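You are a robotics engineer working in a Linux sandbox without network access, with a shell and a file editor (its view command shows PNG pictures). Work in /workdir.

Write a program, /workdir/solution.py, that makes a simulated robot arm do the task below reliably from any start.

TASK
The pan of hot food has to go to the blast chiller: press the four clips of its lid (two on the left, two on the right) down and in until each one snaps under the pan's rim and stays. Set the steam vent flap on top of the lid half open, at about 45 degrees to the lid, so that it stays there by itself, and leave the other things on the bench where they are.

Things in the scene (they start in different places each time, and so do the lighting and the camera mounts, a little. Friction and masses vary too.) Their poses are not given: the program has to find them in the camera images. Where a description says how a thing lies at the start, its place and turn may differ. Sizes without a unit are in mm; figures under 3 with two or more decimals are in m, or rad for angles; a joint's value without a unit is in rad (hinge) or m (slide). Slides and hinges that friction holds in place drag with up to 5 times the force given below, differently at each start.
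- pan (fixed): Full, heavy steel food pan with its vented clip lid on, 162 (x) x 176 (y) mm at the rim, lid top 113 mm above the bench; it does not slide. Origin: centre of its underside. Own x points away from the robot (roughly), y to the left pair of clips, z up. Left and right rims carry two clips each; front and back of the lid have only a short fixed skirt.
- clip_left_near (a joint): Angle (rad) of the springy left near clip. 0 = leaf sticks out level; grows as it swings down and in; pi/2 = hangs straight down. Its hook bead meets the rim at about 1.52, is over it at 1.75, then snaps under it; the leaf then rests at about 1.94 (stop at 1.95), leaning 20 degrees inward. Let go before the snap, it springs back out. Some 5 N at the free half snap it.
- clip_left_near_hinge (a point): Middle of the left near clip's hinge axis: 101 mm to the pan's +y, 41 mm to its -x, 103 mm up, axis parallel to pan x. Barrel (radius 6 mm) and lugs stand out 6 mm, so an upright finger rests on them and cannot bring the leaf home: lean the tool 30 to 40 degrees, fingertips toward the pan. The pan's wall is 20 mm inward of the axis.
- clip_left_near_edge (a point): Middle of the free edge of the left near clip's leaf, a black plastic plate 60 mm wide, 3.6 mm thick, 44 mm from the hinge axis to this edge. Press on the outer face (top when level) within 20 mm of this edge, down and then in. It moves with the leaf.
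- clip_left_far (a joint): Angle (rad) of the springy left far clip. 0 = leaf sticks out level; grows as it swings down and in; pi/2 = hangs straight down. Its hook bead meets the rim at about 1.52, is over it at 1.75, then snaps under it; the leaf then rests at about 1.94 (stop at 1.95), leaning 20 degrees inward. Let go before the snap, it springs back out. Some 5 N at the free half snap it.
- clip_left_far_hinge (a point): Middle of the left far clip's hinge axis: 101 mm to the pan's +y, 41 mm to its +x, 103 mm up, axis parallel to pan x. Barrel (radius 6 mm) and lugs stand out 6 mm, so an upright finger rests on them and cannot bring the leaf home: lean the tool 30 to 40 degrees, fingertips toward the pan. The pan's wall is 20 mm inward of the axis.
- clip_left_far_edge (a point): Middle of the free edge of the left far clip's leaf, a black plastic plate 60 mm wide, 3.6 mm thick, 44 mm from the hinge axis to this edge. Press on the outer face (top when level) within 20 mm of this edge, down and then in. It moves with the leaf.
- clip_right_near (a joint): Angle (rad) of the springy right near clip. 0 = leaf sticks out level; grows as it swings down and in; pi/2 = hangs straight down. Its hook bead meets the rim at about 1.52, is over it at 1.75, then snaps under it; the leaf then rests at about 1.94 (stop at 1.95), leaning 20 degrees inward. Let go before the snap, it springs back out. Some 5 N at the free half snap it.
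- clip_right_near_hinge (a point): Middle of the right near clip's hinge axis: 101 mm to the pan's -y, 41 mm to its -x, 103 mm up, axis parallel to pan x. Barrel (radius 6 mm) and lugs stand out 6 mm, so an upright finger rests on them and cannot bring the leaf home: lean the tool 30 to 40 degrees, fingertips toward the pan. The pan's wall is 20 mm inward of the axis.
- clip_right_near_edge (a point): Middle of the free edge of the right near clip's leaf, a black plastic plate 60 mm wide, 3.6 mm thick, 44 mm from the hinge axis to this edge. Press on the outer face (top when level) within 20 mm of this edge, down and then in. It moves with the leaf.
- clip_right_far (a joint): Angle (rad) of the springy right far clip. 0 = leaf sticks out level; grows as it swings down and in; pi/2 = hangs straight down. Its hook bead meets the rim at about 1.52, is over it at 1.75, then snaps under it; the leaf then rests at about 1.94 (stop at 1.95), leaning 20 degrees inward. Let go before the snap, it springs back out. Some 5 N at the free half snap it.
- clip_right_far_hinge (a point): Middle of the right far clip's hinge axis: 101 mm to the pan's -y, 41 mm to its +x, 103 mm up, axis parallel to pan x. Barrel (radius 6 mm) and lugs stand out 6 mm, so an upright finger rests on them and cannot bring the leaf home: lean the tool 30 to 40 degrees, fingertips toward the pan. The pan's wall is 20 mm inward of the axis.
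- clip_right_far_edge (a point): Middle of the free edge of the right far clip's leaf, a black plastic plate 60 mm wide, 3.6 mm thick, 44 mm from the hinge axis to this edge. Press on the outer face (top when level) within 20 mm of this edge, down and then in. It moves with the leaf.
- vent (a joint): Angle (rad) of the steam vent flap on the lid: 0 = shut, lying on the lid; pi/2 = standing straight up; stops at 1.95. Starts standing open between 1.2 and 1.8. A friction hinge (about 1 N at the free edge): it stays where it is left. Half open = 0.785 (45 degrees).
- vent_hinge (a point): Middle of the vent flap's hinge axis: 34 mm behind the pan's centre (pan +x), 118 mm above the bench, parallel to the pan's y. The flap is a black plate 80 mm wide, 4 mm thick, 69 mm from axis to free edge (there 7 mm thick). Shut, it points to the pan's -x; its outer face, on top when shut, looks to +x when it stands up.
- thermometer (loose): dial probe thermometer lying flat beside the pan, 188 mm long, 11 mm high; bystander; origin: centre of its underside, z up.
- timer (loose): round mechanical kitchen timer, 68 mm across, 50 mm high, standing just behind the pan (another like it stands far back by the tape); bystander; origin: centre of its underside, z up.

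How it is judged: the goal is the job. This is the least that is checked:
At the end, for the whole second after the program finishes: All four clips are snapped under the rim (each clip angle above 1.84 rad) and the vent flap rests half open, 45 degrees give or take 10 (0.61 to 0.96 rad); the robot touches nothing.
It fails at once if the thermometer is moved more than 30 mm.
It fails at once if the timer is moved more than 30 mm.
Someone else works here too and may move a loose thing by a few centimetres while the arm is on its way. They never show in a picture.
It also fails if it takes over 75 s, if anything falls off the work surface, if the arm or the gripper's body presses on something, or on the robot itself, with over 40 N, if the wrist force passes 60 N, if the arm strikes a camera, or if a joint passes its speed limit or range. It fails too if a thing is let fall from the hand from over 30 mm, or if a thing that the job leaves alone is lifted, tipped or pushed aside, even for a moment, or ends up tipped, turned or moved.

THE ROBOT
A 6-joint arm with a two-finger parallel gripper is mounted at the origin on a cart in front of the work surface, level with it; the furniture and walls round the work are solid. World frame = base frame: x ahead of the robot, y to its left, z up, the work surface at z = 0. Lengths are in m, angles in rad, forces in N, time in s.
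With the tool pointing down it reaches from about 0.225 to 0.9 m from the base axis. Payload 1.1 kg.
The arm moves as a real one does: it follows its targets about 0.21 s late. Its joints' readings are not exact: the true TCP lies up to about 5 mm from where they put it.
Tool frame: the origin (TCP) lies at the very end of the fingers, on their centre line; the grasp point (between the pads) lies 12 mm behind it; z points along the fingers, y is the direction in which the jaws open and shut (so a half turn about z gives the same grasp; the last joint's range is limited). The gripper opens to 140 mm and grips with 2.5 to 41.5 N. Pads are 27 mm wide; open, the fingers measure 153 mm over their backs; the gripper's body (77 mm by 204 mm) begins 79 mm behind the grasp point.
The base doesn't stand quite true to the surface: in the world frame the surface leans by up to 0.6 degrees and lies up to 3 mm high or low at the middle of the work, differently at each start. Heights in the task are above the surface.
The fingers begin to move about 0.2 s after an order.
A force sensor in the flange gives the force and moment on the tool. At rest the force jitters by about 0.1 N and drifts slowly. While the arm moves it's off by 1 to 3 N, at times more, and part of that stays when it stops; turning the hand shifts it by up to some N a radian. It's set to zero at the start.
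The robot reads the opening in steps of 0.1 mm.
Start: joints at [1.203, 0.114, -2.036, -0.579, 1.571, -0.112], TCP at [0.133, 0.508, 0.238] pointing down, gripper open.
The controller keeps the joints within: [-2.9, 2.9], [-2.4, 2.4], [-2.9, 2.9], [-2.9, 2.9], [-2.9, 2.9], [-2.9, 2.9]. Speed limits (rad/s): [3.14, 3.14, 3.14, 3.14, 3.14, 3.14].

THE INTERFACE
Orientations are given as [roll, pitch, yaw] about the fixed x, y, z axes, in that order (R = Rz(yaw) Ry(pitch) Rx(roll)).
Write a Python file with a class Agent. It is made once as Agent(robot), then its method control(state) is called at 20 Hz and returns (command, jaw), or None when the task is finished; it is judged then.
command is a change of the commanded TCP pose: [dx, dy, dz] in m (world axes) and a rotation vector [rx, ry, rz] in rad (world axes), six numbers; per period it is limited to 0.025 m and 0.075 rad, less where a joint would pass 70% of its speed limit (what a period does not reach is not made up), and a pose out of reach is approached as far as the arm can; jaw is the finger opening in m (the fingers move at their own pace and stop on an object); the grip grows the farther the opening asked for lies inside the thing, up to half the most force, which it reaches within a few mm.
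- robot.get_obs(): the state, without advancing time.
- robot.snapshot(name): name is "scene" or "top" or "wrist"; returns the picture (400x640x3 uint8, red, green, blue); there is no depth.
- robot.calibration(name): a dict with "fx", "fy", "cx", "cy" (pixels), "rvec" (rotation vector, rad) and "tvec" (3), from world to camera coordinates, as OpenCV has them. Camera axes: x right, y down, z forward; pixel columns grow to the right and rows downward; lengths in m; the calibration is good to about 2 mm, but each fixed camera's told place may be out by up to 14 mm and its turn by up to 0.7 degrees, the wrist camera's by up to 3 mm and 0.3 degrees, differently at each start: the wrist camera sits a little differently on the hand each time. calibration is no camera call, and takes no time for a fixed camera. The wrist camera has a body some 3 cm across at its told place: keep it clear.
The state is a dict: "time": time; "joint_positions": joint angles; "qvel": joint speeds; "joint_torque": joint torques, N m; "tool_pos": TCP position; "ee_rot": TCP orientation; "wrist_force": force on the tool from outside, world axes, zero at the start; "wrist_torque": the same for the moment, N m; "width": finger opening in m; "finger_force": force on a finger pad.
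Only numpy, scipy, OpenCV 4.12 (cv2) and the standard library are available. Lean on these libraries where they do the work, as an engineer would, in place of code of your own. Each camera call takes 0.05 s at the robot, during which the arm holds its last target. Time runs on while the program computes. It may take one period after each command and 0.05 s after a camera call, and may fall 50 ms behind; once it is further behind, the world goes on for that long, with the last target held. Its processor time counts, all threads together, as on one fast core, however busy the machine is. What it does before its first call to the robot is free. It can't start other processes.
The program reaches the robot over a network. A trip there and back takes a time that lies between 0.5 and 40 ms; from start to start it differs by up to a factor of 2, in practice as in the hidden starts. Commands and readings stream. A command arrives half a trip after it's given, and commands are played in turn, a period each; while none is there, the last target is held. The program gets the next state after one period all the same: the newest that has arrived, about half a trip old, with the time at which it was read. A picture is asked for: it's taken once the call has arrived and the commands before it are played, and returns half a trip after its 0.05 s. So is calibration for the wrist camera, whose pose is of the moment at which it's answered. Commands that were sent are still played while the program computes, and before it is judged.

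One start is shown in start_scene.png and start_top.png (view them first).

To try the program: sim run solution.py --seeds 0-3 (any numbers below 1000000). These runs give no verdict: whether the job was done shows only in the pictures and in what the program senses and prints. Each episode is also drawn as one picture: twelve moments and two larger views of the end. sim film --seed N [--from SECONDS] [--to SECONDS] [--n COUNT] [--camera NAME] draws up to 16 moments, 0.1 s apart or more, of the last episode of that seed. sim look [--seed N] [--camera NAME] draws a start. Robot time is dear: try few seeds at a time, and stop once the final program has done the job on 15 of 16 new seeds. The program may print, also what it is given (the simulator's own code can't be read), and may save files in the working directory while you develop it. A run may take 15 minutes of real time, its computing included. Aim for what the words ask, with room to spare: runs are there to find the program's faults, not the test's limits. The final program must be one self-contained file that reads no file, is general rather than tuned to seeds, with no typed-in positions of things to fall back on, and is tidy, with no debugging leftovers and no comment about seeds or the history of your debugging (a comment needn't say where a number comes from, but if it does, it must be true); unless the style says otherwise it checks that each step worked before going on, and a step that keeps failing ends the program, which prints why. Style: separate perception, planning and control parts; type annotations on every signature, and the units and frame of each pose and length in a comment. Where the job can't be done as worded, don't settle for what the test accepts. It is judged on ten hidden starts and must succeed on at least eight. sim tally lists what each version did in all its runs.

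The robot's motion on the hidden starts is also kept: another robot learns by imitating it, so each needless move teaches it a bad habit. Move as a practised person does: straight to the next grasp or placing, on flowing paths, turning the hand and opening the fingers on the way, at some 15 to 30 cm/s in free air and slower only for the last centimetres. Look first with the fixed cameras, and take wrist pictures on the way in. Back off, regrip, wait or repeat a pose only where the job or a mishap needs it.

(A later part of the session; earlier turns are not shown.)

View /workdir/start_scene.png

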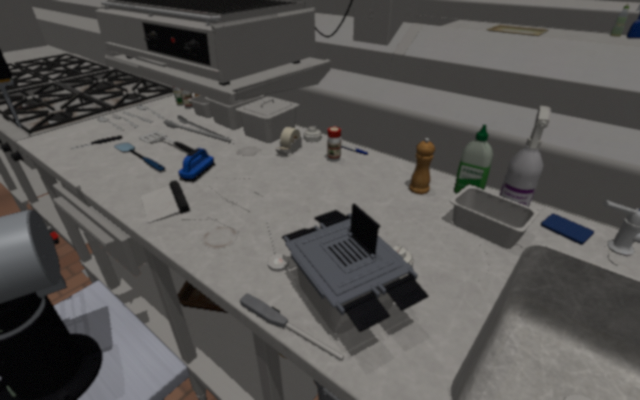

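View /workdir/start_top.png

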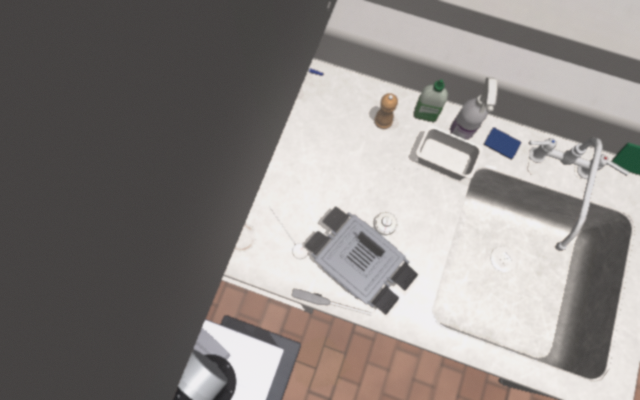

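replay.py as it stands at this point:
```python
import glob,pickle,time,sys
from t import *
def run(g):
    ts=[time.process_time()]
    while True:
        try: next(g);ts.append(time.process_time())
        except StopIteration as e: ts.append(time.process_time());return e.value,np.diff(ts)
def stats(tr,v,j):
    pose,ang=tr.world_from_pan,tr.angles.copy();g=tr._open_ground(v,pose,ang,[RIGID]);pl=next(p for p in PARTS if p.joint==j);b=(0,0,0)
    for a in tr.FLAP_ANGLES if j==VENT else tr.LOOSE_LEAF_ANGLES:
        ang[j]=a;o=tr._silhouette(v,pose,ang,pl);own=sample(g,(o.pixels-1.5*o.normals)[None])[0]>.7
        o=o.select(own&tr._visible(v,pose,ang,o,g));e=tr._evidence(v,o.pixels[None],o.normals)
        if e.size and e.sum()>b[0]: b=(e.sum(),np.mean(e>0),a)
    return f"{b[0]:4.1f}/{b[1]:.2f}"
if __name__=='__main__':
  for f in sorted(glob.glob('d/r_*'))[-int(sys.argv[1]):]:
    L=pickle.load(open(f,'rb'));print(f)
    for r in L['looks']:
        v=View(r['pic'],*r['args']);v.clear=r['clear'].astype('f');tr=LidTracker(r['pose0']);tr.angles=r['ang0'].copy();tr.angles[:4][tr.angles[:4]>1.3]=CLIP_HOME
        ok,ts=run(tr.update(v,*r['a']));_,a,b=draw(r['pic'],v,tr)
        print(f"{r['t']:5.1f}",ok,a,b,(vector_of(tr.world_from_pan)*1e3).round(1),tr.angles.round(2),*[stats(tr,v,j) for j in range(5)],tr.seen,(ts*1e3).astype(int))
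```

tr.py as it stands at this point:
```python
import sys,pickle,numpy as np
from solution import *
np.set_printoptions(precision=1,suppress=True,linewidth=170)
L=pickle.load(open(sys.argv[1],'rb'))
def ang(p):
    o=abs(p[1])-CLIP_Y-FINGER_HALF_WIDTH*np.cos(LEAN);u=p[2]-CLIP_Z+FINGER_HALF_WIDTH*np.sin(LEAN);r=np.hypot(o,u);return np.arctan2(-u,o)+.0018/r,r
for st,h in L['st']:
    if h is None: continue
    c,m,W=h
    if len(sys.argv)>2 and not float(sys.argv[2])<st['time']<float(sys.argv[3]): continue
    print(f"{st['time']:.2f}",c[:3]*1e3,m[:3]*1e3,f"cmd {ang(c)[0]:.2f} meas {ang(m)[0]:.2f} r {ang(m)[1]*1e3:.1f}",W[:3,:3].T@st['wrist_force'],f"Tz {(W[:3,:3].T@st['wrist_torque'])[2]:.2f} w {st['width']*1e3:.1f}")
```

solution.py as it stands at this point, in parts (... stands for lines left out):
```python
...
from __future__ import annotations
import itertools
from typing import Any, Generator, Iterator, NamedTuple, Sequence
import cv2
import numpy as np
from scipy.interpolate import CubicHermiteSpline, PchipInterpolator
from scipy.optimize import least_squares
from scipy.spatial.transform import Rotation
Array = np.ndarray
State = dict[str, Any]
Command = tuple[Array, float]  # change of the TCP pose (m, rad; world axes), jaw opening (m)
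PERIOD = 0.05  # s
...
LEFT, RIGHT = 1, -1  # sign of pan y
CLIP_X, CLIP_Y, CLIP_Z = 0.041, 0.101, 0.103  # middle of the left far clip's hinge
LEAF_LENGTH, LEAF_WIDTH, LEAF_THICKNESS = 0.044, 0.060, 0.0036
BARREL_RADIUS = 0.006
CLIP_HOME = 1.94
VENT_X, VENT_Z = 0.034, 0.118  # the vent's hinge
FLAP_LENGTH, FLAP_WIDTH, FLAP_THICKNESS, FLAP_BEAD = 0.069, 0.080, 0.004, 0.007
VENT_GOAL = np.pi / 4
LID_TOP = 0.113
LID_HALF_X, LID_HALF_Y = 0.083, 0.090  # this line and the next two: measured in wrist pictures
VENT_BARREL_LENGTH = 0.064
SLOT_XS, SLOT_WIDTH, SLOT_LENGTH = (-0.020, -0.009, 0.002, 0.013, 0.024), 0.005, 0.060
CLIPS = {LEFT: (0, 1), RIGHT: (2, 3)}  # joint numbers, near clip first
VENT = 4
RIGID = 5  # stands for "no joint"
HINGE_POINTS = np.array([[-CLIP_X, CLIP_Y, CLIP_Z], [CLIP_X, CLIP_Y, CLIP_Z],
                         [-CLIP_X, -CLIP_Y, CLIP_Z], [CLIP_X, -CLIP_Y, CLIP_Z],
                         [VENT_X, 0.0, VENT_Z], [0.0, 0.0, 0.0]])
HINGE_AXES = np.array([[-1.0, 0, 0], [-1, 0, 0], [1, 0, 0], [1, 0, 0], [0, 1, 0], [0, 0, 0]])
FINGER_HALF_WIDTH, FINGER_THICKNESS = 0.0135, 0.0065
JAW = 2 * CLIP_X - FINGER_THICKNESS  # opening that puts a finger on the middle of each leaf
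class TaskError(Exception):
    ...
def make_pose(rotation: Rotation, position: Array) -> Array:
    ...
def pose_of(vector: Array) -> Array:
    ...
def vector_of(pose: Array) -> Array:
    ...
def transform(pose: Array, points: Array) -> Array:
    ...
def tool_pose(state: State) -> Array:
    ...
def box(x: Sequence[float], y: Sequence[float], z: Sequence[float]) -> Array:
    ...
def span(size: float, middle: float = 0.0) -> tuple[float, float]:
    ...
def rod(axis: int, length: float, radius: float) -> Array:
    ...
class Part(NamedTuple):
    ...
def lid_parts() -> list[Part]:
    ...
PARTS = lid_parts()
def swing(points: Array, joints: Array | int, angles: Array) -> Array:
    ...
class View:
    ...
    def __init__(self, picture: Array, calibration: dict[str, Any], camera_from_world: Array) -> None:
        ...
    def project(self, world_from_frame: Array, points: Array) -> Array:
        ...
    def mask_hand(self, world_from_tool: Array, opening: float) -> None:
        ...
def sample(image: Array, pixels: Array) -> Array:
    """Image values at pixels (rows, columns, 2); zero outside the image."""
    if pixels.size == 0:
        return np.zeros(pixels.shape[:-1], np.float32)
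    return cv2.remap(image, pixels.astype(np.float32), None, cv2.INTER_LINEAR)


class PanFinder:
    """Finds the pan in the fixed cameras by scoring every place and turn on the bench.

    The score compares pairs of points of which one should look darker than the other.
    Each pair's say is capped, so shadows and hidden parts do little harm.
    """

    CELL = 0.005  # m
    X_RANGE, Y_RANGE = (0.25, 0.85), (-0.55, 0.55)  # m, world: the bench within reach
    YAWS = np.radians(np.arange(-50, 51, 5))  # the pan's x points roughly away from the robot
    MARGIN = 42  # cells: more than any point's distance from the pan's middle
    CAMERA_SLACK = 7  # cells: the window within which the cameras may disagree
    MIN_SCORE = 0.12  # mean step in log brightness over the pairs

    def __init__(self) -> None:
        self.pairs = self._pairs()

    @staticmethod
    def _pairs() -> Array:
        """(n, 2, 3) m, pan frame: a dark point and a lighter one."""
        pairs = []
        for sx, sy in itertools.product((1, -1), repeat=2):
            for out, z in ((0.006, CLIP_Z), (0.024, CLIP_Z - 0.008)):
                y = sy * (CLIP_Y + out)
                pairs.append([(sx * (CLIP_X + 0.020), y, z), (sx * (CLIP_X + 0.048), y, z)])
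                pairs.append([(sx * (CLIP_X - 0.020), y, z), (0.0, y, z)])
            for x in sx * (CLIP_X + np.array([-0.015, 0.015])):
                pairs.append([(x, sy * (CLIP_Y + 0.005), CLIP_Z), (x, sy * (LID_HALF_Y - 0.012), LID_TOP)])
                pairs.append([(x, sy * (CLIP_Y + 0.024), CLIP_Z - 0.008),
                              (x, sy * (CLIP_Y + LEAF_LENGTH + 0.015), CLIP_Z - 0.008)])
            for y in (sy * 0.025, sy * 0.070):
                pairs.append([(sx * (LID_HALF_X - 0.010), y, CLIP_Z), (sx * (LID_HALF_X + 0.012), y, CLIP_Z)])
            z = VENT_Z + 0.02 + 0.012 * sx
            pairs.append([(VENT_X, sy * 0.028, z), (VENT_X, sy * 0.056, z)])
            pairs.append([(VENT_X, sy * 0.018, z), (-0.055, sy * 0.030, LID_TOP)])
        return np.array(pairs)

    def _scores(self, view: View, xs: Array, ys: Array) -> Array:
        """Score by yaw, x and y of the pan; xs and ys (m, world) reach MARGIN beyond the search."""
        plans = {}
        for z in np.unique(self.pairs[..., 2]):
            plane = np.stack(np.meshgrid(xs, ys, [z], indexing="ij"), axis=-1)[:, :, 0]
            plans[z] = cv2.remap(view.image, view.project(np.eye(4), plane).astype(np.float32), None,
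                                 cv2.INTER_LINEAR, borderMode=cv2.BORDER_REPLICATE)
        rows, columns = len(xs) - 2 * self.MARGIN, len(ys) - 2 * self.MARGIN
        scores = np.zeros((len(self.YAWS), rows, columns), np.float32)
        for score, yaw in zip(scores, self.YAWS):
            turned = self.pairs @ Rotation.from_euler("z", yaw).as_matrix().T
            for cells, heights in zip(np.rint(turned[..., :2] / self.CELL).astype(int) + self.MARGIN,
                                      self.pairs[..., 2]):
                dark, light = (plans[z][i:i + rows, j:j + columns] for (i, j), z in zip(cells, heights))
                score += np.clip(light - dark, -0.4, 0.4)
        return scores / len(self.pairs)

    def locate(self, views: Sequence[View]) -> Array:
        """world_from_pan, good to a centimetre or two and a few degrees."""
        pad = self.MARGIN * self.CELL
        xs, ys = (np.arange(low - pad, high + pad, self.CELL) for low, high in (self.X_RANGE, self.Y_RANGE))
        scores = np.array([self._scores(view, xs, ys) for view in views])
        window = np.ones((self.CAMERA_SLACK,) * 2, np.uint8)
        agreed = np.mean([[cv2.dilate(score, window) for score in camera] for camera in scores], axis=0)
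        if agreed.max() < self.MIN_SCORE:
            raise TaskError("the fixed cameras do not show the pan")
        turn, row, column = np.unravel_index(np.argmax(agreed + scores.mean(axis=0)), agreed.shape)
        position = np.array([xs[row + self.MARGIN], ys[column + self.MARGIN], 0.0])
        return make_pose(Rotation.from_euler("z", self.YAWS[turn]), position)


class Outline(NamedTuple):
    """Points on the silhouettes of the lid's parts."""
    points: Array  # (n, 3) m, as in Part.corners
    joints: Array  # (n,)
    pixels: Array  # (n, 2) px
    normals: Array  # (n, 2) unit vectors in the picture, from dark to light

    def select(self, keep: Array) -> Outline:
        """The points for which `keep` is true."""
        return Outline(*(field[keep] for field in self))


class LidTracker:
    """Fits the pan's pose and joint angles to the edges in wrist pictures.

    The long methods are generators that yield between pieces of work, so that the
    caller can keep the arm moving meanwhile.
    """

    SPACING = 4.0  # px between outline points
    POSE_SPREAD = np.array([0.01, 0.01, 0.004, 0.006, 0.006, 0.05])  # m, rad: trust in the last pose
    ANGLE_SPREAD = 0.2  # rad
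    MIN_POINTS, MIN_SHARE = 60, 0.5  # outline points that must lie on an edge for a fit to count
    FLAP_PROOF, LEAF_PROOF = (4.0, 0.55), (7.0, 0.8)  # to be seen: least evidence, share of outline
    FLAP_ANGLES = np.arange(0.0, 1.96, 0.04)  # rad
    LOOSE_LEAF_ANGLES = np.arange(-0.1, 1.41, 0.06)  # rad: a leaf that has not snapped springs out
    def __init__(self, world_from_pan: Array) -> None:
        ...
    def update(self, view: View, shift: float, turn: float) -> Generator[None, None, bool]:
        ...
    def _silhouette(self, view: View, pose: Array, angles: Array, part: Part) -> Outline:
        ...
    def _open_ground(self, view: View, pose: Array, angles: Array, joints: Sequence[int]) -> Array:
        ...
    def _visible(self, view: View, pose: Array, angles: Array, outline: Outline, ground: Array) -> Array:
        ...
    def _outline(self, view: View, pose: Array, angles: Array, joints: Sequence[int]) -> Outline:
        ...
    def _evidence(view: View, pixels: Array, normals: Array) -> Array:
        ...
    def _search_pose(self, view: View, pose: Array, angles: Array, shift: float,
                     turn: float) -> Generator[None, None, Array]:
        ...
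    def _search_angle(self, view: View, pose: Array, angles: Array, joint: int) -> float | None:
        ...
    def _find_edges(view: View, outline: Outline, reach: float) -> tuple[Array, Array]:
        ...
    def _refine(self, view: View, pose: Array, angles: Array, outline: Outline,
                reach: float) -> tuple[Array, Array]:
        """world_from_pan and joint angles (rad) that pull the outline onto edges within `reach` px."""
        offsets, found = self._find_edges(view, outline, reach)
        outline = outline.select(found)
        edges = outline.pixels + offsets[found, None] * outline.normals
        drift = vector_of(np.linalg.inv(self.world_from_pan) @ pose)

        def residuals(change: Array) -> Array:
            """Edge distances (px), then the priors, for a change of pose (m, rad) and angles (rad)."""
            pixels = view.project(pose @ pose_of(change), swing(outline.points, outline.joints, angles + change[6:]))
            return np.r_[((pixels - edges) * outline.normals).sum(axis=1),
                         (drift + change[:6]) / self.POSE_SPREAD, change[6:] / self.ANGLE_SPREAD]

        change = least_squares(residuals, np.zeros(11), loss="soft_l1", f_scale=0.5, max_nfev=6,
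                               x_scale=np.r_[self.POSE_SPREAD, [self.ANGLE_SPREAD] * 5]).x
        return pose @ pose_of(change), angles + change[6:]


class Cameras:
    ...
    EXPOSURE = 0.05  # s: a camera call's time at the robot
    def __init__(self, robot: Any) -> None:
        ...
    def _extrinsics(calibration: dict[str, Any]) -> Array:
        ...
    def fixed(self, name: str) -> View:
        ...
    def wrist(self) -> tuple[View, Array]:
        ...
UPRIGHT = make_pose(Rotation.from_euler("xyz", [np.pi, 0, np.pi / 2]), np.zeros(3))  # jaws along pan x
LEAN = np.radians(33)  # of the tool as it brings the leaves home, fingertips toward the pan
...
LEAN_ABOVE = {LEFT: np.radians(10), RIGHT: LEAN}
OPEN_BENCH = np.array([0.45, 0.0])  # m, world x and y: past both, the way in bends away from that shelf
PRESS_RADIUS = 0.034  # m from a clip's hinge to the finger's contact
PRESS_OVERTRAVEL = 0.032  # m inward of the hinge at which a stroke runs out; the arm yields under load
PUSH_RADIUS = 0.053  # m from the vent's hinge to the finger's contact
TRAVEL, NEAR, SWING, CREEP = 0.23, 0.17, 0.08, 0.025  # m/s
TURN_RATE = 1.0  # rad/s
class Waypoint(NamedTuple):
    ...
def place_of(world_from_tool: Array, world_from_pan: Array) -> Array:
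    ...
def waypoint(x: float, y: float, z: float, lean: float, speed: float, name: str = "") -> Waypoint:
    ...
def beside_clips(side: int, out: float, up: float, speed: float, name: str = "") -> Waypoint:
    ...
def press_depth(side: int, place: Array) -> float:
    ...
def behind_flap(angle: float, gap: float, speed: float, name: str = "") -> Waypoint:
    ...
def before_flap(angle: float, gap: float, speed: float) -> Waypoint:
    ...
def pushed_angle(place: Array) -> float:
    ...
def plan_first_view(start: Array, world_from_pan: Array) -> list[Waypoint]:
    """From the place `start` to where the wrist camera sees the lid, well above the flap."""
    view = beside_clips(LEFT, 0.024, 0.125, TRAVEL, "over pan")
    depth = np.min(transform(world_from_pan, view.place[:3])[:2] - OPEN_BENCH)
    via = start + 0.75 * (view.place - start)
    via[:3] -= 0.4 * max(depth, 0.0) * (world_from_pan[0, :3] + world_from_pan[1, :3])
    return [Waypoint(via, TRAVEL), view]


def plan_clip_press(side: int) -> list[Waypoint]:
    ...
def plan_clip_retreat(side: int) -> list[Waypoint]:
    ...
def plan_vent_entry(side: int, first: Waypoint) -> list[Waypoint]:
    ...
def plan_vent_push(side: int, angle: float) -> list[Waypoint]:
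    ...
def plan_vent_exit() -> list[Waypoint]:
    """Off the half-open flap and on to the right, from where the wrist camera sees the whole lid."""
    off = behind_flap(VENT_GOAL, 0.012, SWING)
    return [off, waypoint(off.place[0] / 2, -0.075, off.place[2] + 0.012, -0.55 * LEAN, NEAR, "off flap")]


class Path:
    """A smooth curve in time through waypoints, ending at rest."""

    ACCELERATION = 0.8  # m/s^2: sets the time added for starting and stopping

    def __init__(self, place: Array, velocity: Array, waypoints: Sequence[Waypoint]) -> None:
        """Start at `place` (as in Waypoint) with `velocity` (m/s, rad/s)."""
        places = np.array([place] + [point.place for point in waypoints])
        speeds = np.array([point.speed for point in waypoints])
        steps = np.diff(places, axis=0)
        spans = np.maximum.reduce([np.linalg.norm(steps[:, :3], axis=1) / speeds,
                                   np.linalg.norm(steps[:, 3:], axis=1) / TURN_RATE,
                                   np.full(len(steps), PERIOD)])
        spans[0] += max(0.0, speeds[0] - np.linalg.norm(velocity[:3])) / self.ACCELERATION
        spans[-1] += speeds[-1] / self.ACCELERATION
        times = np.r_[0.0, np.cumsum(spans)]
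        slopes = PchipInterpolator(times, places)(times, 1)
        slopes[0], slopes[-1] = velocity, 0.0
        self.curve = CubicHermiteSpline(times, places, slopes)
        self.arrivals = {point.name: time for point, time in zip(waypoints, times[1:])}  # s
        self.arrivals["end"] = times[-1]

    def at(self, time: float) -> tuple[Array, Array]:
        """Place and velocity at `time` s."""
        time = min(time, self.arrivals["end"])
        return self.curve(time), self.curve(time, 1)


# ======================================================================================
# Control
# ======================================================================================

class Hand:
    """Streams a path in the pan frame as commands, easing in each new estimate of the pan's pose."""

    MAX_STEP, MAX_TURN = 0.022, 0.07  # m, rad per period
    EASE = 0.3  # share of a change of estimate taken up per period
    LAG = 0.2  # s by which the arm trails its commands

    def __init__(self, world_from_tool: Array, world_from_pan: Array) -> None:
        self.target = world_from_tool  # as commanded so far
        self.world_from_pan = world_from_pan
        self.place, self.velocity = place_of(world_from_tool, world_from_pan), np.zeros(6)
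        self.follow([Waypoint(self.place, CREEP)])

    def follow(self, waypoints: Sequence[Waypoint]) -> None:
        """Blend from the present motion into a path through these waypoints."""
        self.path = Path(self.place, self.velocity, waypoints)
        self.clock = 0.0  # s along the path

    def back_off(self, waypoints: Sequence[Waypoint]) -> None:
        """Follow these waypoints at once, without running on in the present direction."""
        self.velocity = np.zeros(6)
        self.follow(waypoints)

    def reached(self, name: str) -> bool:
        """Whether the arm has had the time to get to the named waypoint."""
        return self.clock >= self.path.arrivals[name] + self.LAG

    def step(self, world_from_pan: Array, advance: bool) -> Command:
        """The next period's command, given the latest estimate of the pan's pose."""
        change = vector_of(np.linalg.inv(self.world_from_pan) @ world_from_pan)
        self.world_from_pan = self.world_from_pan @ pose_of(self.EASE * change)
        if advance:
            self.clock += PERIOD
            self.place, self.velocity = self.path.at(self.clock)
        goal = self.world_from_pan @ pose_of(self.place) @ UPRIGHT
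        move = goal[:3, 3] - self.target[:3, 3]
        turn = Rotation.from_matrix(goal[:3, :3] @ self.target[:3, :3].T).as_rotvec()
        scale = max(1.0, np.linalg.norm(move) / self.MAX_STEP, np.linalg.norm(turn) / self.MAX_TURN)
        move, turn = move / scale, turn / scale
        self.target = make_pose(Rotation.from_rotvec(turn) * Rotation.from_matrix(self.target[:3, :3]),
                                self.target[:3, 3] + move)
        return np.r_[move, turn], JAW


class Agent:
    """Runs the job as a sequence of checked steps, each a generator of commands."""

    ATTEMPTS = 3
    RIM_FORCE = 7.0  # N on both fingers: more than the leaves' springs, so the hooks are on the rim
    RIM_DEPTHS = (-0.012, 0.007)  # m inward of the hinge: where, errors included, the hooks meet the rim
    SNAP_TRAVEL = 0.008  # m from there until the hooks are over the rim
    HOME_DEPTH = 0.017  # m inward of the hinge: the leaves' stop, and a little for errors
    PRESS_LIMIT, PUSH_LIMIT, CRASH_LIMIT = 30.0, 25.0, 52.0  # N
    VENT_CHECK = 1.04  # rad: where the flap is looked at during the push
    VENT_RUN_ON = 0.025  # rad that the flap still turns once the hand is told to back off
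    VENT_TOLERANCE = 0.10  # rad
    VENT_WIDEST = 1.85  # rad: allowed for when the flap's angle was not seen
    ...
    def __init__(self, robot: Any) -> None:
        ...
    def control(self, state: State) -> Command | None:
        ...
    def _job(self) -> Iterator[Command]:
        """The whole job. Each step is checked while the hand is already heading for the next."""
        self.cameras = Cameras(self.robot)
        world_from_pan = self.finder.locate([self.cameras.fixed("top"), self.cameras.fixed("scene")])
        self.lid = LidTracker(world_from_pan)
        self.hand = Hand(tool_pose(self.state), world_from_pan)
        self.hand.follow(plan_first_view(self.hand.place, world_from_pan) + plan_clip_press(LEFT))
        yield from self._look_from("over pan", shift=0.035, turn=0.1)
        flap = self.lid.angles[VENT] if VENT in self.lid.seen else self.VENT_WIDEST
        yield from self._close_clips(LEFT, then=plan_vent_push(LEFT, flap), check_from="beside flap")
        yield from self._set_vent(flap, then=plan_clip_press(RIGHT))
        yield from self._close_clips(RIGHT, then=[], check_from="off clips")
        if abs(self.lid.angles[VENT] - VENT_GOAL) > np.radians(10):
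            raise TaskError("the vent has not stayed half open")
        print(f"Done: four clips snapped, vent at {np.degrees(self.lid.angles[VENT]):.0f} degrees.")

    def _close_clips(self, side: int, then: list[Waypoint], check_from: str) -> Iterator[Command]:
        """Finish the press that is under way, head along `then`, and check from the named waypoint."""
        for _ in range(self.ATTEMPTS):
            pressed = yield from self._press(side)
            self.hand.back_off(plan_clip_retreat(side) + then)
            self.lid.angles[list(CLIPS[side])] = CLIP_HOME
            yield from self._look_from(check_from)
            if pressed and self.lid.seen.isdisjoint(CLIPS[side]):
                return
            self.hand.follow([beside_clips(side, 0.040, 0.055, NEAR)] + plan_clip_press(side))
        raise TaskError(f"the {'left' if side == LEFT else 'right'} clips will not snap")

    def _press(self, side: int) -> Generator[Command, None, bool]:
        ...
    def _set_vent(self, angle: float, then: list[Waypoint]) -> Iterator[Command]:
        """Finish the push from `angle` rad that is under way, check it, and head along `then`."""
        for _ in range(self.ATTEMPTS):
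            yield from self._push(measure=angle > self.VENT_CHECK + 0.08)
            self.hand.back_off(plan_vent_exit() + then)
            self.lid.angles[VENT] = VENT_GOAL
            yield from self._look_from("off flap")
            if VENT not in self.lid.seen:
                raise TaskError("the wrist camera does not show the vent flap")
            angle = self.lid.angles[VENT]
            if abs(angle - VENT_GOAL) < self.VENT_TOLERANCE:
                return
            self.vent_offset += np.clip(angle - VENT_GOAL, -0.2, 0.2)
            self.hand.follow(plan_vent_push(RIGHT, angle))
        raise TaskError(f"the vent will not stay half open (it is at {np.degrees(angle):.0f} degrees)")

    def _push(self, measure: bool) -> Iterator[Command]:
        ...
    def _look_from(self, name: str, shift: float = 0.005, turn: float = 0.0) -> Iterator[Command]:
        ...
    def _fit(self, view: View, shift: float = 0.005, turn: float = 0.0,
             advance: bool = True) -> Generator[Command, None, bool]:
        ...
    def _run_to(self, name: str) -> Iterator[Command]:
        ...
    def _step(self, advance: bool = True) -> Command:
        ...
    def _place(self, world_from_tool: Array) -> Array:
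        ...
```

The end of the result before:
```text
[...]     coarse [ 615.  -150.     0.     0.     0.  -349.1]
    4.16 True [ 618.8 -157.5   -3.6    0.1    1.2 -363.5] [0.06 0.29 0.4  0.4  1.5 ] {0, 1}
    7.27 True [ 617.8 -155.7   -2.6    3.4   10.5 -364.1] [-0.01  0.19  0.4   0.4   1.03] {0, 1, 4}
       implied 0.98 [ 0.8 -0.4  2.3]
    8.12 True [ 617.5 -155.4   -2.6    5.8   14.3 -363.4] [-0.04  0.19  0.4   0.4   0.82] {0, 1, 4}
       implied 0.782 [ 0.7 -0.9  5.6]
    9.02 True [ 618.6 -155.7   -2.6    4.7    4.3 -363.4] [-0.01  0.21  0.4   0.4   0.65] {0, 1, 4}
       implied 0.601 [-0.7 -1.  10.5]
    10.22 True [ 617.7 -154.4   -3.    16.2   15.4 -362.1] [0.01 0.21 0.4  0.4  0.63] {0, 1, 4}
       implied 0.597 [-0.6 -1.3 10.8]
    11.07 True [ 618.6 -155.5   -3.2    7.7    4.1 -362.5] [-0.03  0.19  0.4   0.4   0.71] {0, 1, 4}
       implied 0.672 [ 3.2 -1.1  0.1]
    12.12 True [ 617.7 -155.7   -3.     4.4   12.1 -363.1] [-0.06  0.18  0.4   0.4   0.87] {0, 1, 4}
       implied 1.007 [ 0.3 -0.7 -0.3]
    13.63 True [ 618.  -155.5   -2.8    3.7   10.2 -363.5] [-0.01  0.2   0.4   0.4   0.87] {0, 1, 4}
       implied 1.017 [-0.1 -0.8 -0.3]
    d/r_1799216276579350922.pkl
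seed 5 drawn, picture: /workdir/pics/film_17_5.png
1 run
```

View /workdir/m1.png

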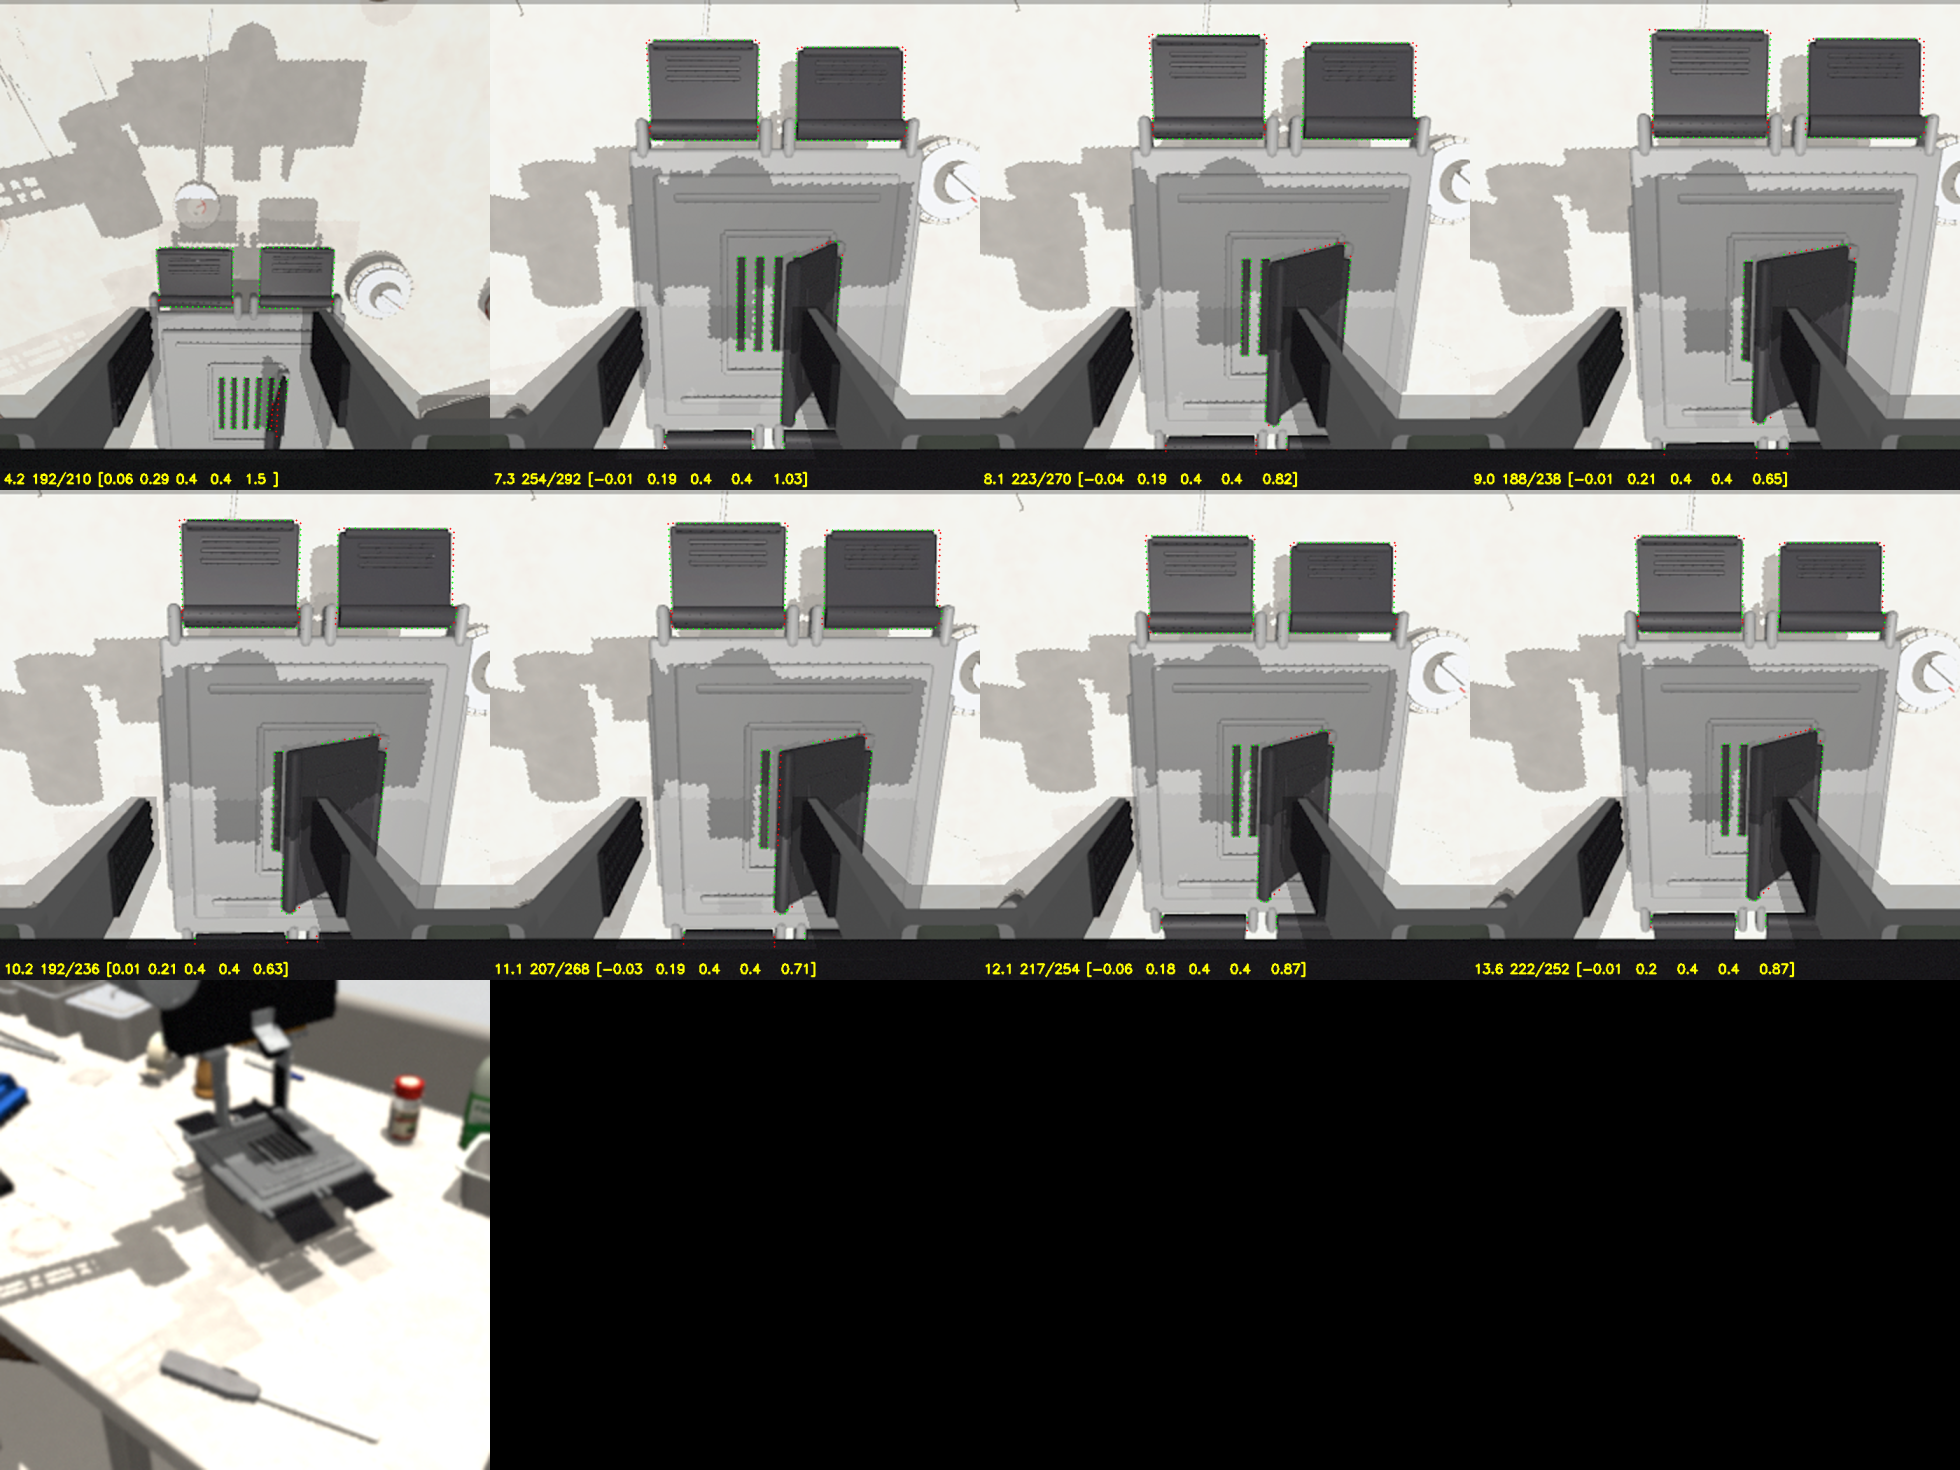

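```bash
cd /workdir; python - <<'E'
s=open('solution.py').read()
def rep(a,b):
    global s
    assert s.count(a)==1,a
    s=s.replace(a,b)
rep('''        drift = vector_of(np.linalg.inv(self.world_from_pan) @ pose)
''','''        level = pose_of(vector_of(self.world_from_pan) * [1, 1, 1, 0, 0, 1])
        drift = vector_of(np.linalg.inv(level) @ pose)
''')
a=s.index('            """Edge distances (px), then');b=s.index("        return pose @ pose_of(change), angles")
s=s[:a]+'''            """Softened edge distances, then the priors, for a change of pose (m, rad) and angles (rad)."""
            points = swing(outline.points, outline.joints, angles + change[6:])
            misses = ((view.project(pose @ pose_of(change), points) - edges) * outline.normals).sum(axis=1)
            return np.r_[misses / (1 + (misses / 0.5) ** 2) ** 0.25,
                         (drift + change[:6]) / self.POSE_SPREAD, change[6:] / self.ANGLE_SPREAD]

        change = least_squares(residuals, np.zeros(11), max_nfev=6,
                               x_scale=np.r_[self.POSE_SPREAD, [self.ANGLE_SPREAD] * 5]).x
'''+s[b:]
rep("# m, rad: trust in the last pose","# m, rad: about the last pose, level")
rep("beside_clips(LEFT, 0.024, 0.125,","beside_clips(LEFT, 0.012, 0.125,")
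rep("VENT_RUN_ON = 0.025","VENT_RUN_ON = 0.03")
rep("    VENT_TOLERANCE = 0.10  # rad\n","    VENT_TOLERANCE = 0.12  # rad; a flap with a loose hinge springs back to about 0.09 over the goal\n    VENT_LIMIT = np.radians(10)  # either way: beyond this the flap is not half open\n")
rep("> np.radians(10):","> self.VENT_LIMIT:")
rep('''        for _ in range(self.ATTEMPTS):
            yield from self._push(''','''        for tolerance in [self.VENT_TOLERANCE] * (self.ATTEMPTS - 1) + [self.VENT_LIMIT]:
            yield from self._push(''')
rep("< self.VENT_TOLERANCE:","< tolerance:")
open('solution.py','w').write(s)
E
OMP_NUM_THREADS=1 python replay.py 6 | cut -c1-105; (cat solution.py dbg_tail.py; echo "SIDES=();OFF=0.35;KEEP=.2"; cat fault.py) > f1.py; sim run f1.py --seeds 87; sim film --seed 87 --from 9 --to 16 --n 16
```

```text
d/r_1799215774120274846.pkl
  3.9 True 199 210 [ 511.3 -216.3    1.5    1.1    3.4 -609.7] [0.48 0.34 0.4  0.4  1.73] 14.5/1.00 14.4/
  7.2 True 112 120 [ 511.3 -217.3    1.6   -3.4    5.5 -608.9] [1.94 1.94 0.4  0.4  1.71]  0.0/0.00  6.0/
  9.9 True 208 214 [ 512.2 -212.9    0.5    0.1    5.  -607.6] [1.94 1.94 0.44 0.05 0.92]  0.0/0.00  0.2/
 13.3 True 168 201 [ 511.9 -213.7    2.4   -6.6    4.6 -612.1] [1.94 1.94 1.94 1.94 0.91]  0.0/0.00  0.0/
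d/r_1799215960720923251.pkl
  3.5 True 240 244 [ 588.1  -28.    -4.4   -2.6    1.  -290.4] [0.3  0.24 0.4  0.4  1.66] 19.2/1.00 19.2/
  6.9 False 9 26 [ 588.1  -28.2   -4.8   -3.8    1.1 -290.3] [1.94 1.94 0.4  0.4  1.65]  1.2/0.66  0.0/0.
  7.0 True 66 82 [ 589.   -27.4   -3.4    0.5   -0.  -285.9] [1.94 1.94 0.4  0.4  1.65]  0.0/0.63  0.0/0.
  8.7 True 216 219 [ 587.4  -28.1   -5.7   -0.1    0.1 -288.3] [1.94 1.94 0.4  0.4  1.09]  0.0/0.00  0.0/
 10.7 True 172 184 [ 587.4  -27.4   -7.1   -2.8    1.4 -290.4] [1.94 1.94 0.27 0.24 0.71]  0.0/0.00  0.0/
 14.2 True 140 164 [ 587.9  -26.9   -7.3   -7.6   -3.2 -292. ] [1.94 1.94 1.94 1.94 0.71]  0.6/1.00  0.0/
d/r_1799215983572494039.pkl
  3.6 True 209 221 [645.4 -41.   -2.6  -0.3  -0.5   7.5] [0.39 0.53 0.4  0.4  1.56] 17.9/1.00 17.4/1.00  
  7.1 False 9 25 [645.2 -41.3  -3.4   0.1   0.9   7.6] [1.94 1.94 0.4  0.4  1.52]  2.0/0.43  2.7/0.45  0.
  7.2 False 57 82 [645.2 -41.3  -3.4   0.1   0.9   7.6] [1.94 1.94 0.4  0.4  1.52]  0.7/0.42  1.9/0.46  0
  7.4 True 147 151 [645.4 -42.4  -4.    0.2   1.   13. ] [1.94 1.94 0.4  0.4  1.52]  0.0/0.00  0.0/0.00  
  9.0 True 208 223 [644.2 -41.1  -2.7   2.3   0.6   5.6] [1.94 1.94 0.4  0.4  1.09]  1.0/0.53  0.0/0.00  
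 10.8 True 164 183 [643.3 -40.6  -2.9   4.7   5.4   6.8] [1.94 1.94 0.09 0.33 0.76]  0.0/0.00  0.2/1.00 1
 14.4 True 133 168 [643.8 -41.3  -2.6   2.    1.4   2.4] [1.94 1.94 1.94 1.94 0.72]  2.2/0.85  0.4/0.93  
d/r_1799216096285374381.pkl
  3.9 True 192 212 [ 619.4 -156.5   -3.3    1.9    1.1 -363. ] [0.04 0.35 0.4  0.4  1.5 ] 16.0/1.00 15.3/
  6.8 True 209 261 [ 618.9 -157.3   -2.8   -0.5    0.7 -361.5] [1.15 1.15 0.4  0.4  1.5 ] 16.2/1.00 16.0/
 11.3 True 172 223 [ 619.2 -156.9   -2.6    1.7   -0.6 -360.3] [1.94 1.94 0.4  0.4  1.5 ]  0.0/0.00  0.0/
 15.2 True 187 218 [ 618.7 -156.9   -1.4    5.3    0.1 -364.8] [1.94 1.94 0.24 0.03 0.87]  0.0/0.00  0.4/
 17.8 True 178 203 [ 618.6 -156.9    0.     4.6   -0.2 -365.4] [1.94 1.94 1.17 1.17 0.83]  0.0/0.00  0.0/
 21.5 True 166 186 [ 618.1 -157.    -0.     1.9    4.3 -367.5] [1.94 1.94 1.94 1.94 0.83]  1.8/0.75  4.4/
d/r_1799216124724020194.pkl
  3.3 True 210 221 [ 522.1   -2.3   -0.    -1.6   -0.9 -432.9] [0.39 0.14 0.4  0.4  1.52] 14.7/1.00 14.8/
  7.0 True 173 237 [ 519.2   -6.5   -0.2    4.5   -0.2 -428.5] [1.94 1.94 0.4  0.4  1.53]  0.0/0.00  0.0/
  9.1 True 198 217 [ 519.6   -4.1    1.     2.7    1.2 -433.6] [1.94 1.94 0.48 0.29 0.99]  0.0/0.00  0.1/
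 12.2 True 153 181 [ 519.7   -5.1    1.5    2.2    0.6 -435.5] [1.94 1.94 0.5  0.29 0.72]  1.8/0.93  1.6/
 15.8 True 134 172 [ 519.5   -3.     0.6   -2.7    1.8 -434.9] [1.94 1.94 1.94 1.94 0.7 ]  0.0/0.00  0.0/
d/r_1799216276579350922.pkl
  4.2 True 191 209 [ 618.9 -157.4   -3.5    0.1    1.1 -363.1] [0.06 0.3  0.4  0.4  1.5 ] 16.3/1.00 15.6/
  7.3 True 255 294 [ 618.6 -156.1   -2.6    1.3    2.5 -363.9] [-0.04  0.19  0.4   0.4   1.04] 26.9/0.98 
  8.1 True 218 270 [ 618.7 -156.    -2.6    1.7    3.  -364.2] [-0.05  0.19  0.4   0.4   0.83] 29.0/1.00 
  9.0 True 187 238 [ 618.8 -155.8   -2.6    4.6    2.5 -362.7] [-0.02  0.21  0.4   0.4   0.65] 29.4/0.98 
 10.2 True 187 238 [ 618.8 -155.9   -2.7    3.1    2.6 -363. ] [-0.03  0.2   0.4   0.4   0.64] 28.6/0.98 
 11.1 True 206 272 [ 618.7 -156.1   -2.8    2.2    1.  -364. ] [-0.04  0.17  0.4   0.4   0.72] 27.7/0.96 
 12.1 True 209 253 [ 618.6 -156.2   -3.1    1.7    3.7 -362.8] [-0.09  0.17  0.4   0.4   0.88] 26.4/0.98 
 13.6 True 217 250 [ 618.8 -155.9   -2.7    0.9    2.  -362.9] [-0.02  0.2   0.4   0.4   0.88] 26.2/0.98 
seed 87: ran (21.13 s)
  peaks (forces smoothed over 0.04 s; joint_speed as a share of its limit): {'wrist_N': 21.14, 'joint_speed': 0.26}
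  printed:
    coarse [ 575.   -40.     0.     0.     0.  -261.8]
    3.41 True [ 588.2  -28.1   -4.4   -3.     0.8 -290.8] [0.36 0.24 0.4  0.4  1.69] {0, 1, 4}
     press 1 t 5.72 pre 3.0 contact -3.8 peak [ 4.3 20.9 -2.4] at -0.6 end 9.5 f 0.5 True
    7.22 True [ 588.2  -28.8   -4.6   -3.4   -0.1 -291.4] [1.94 1.94 0.4  0.4  1.62] {4}
     push t 9.87 offset 0.350 angle 0.952 [-2.4  1.  17.7]
    11.07 True [ 587.4  -27.5   -7.    -3.2    1.4 -290.6] [1.94 1.94 0.28 0.25 0.64] {2, 3, 4}
     push t 14.97 offset 0.059 angle 0.800 [-1.3 -1.  14.1]
    16.12 True [ 586.9  -28.    -6.7   -6.3    2.7 -290.6] [1.94 1.94 0.3  0.27 0.68] {2, 3, 4}
     press -1 t 18.27 pre 1.7 contact -0.1 peak [ -4.5 -16.7   3.1] at 2.7 end 8.7 f 6.5 True
    19.62 True [ 587.6  -26.9   -7.4   -7.8   -0.8 -292.4] [1.94 1.94 1.94 1.94 0.67] {4}
    Done: four clips snapped, vent at 38 degrees.
    d/r_1799216338906878192.pkl
seed 87 drawn, picture: /workdir/pics/film_18_87.png
1 run
picture: /workdir/pics/part_2_87.png
```

View /workdir/pics/part_2_87.png

```bash
cd /workdir; python tr.py $(ls d/r_*|tail -1) 11.3 15.6 | awk 'NR%2' | sed 's/cmd.*r [0-9.]* //'
```

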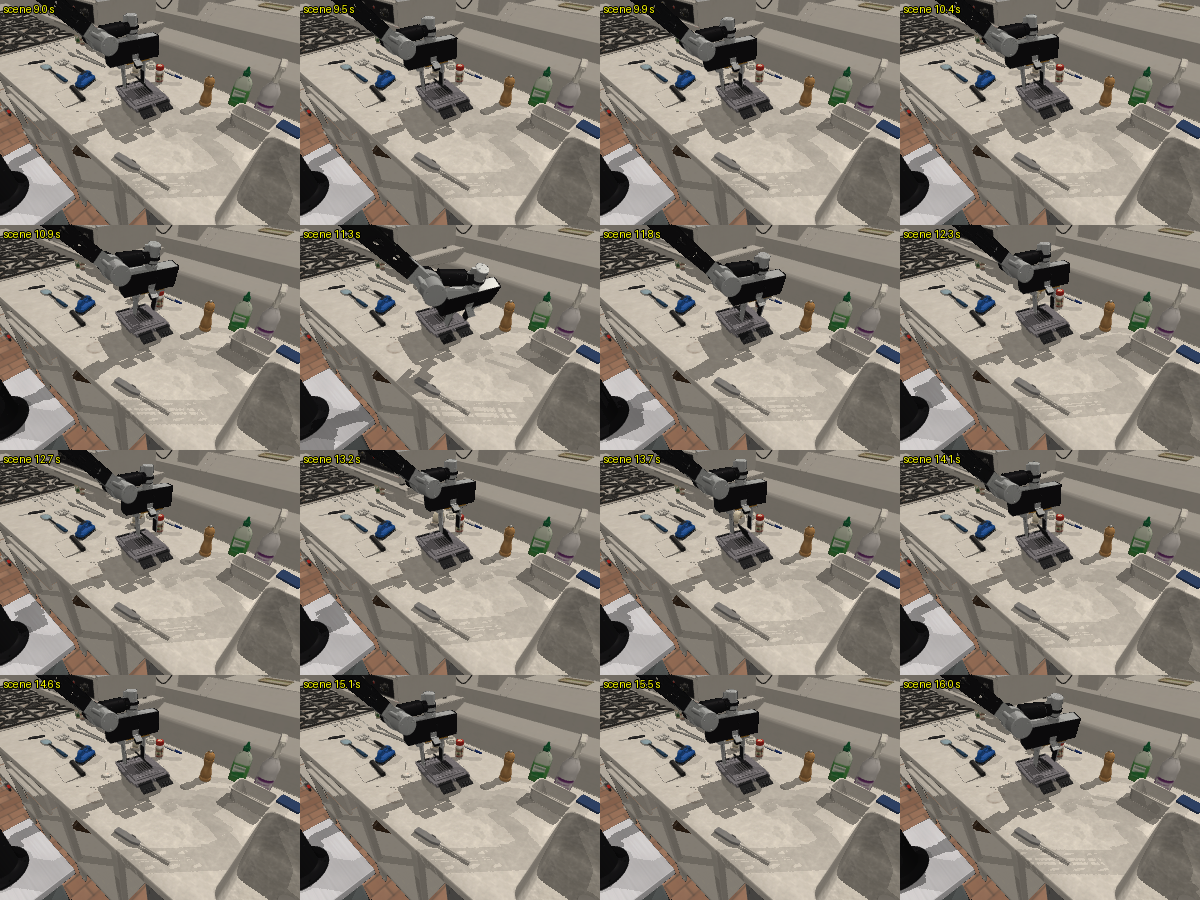

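```text
11.32 [   2.  -123.3  147.5] [  -5.8 -118.6  162.1] [ 0.2 -0.2  0.1] Tz 0.00 w 75.5
11.43 [  5.9 -99.5 149.3] [  -2.5 -124.5  154.5] [ 0.1 -0.5 -1.7] Tz 0.01 w 75.5
11.53 [  5.9 -80.3 148.5] [   1.7 -115.8  150.9] [ 0.1 -2.  -1.5] Tz 0.02 w 75.5
11.62 [  5.9 -58.1 147.5] [  5.2 -99.5 150.3] [ 1.4 -0.7  0.4] Tz -0.00 w 75.5
11.72 [  5.9 -36.  146.7] [  6.3 -79.7 149.2] [-0.2 -0.6  0.1] Tz 0.01 w 75.5
11.82 [  5.9 -16.9 146. ] [  5.6 -58.2 147.4] [ 1.1 -1.1  0.4] Tz 0.01 w 75.5
11.93 [  5.9  -4.  145.5] [  5.5 -37.4 146.4] [ 1.1 -1.  -0.1] Tz 0.00 w 75.5
12.03 [  6.    0.  145.4] [  6.  -19.7 146.2] [0.4 1.2 0.5] Tz 0.00 w 75.5
12.12 [ 10.8   0.  145.4] [  6.2  -7.9 146.2] [-0.4  0.9 -0.5] Tz -0.00 w 75.5
12.22 [ 16.5   0.  145.4] [  8.   -2.8 146.1] [ 0.1  0.1 -0.9] Tz 0.00 w 75.5
12.32 [ 20.2   0.  147.7] [ 12.2  -1.3 146. ] [-0.1 -0.2  0. ] Tz -0.00 w 75.5
12.43 [ 23.5   0.  152.1] [ 16.3  -1.  146.5] [ 0.2 -0.1 -0.1] Tz -0.01 w 75.5
12.53 [ 26.9   0.  156.6] [ 18.5  -1.  148.1] [-8.7 -1.4  5.2] Tz 0.06 w 75.6
12.62 [ 31.2   0.  159.7] [ 21.1  -1.  151. ] [-11.5  -3.2   6.9] Tz 0.11 w 75.6
12.72 [ 36.8   0.  162.6] [ 24.5  -0.9 154.7] [-11.7  -4.5   7.8] Tz 0.15 w 75.6
12.82 [ 41.7   0.  165.1] [ 29.4  -0.8 158.9] [-15.7  -5.4  11.9] Tz 0.20 w 75.6
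12.93 [ 43.6   0.  166.8] [ 35.1  -0.8 163. ] [-14.4  -5.8  13.7] Tz 0.19 w 75.6
13.03 [ 41.1   0.  168.1] [ 39.6  -0.8 166. ] [-8.  -4.5  5.8] Tz 0.13 w 75.6
13.12 [ 34.9   0.  169.3] [ 40.3  -0.7 166.4] [-4.1 -2.5  1.4] Tz 0.10 w 75.6
13.22 [ 26.2   0.  170.3] [ 39.   -0.3 167.4] [ 0.6  0.3 -1. ] Tz 0.00 w 75.5
13.32 [ 16.1   0.  171.2] [ 33.6  -0.5 169. ] [ 0.8  0.4 -0.1] Tz 0.00 w 75.5
13.43 [  5.5   0.  171.9] [ 25.1  -0.4 170.3] [ 0.7 -0.   0.3] Tz 0.02 w 75.5
13.53 [ -4.4   0.  172.3] [ 15.3  -0.1 171.4] [ 0.3  0.4 -0.1] Tz -0.01 w 75.5
13.62 [-12.6   0.  172.1] [  5.3   0.1 172.2] [1.2 0.4 0.4] Tz 0.02 w 75.5
13.72 [-20.    0.  168.7] [ -3.8   0.2 172.4] [ 0.5  0.4 -0. ] Tz 0.02 w 75.5
13.82 [-27.8   0.  165.2] [-12.    0.3 171.2] [0.4 0.1 0.5] Tz -0.01 w 75.5
13.93 [-31.5   0.  163.1] [-19.9   0.3 168.4] [-0.1  0.6 -0.5] Tz -0.01 w 75.5
14.03 [-34.    0.  161.5] [-25.4   0.2 166.1] [ 7.2  0.2 -2.1] Tz 0.01 w 75.6
14.12 [-35.9   0.  160.2] [-28.    0.2 165.2] [ 7.9  0.5 -2.6] Tz 0.04 w 75.6
14.22 [-37.5   0.  159. ] [-30.6   0.2 163.7] [ 8.9  0.8 -2. ] Tz 0.05 w 75.6
14.32 [-39.    0.  157.7] [-32.4   0.3 162.6] [ 9.1  1.1 -2.1] Tz 0.03 w 75.6
14.43 [-40.6   0.  156.1] [-33.8   0.3 161.6] [ 9.8  0.3 -1.3] Tz 0.04 w 75.6
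14.53 [-42.5   0.  153.9] [-35.    0.3 160.6] [8.6 1.  0.5] Tz 0.03 w 75.6
14.62 [-44.3   0.  151.5] [-36.2   0.3 159.6] [7.4 0.  3.7] Tz 0.02 w 75.6
14.72 [-46.2   0.  148.9] [-37.5   0.3 158.3] [ 3.4 -0.2  7.1] Tz -0.02 w 75.6
14.82 [-48.    0.  146.3] [-39.    0.4 157. ] [ 2.9 -0.9  9. ] Tz -0.04 w 75.6
14.93 [-49.5   0.  143.9] [-40.3   0.4 155.5] [ 1.1 -1.2 12. ] Tz -0.07 w 75.5
15.03 [-49.8   0.  143.4] [-41.6   0.4 153.8] [-1.4 -2.  14.7] Tz -0.07 w 75.5
15.12 [-46.8   0.  147.2] [-42.6   0.4 152.5] [-2.6 -1.9 16.4] Tz -0.08 w 75.5
15.22 [-42.1   0.  153.2] [-42.7   0.5 152.4] [-2.1 -1.7 14.1] Tz -0.09 w 75.5
15.32 [-36.7   0.  159.6] [-42.6   0.5 152.8] [-0.3 -1.2  5.8] Tz -0.04 w 75.5
15.43 [-32.    0.  164.7] [-42.1   0.9 153.8] [ 0.3  0.1 -0.7] Tz 0.00 w 75.5
15.53 [-28.3  -4.7 168.3] [-37.9   1.1 158.3] [-0.3  0.3 -0.5] Tz 0.01 w 75.5
```

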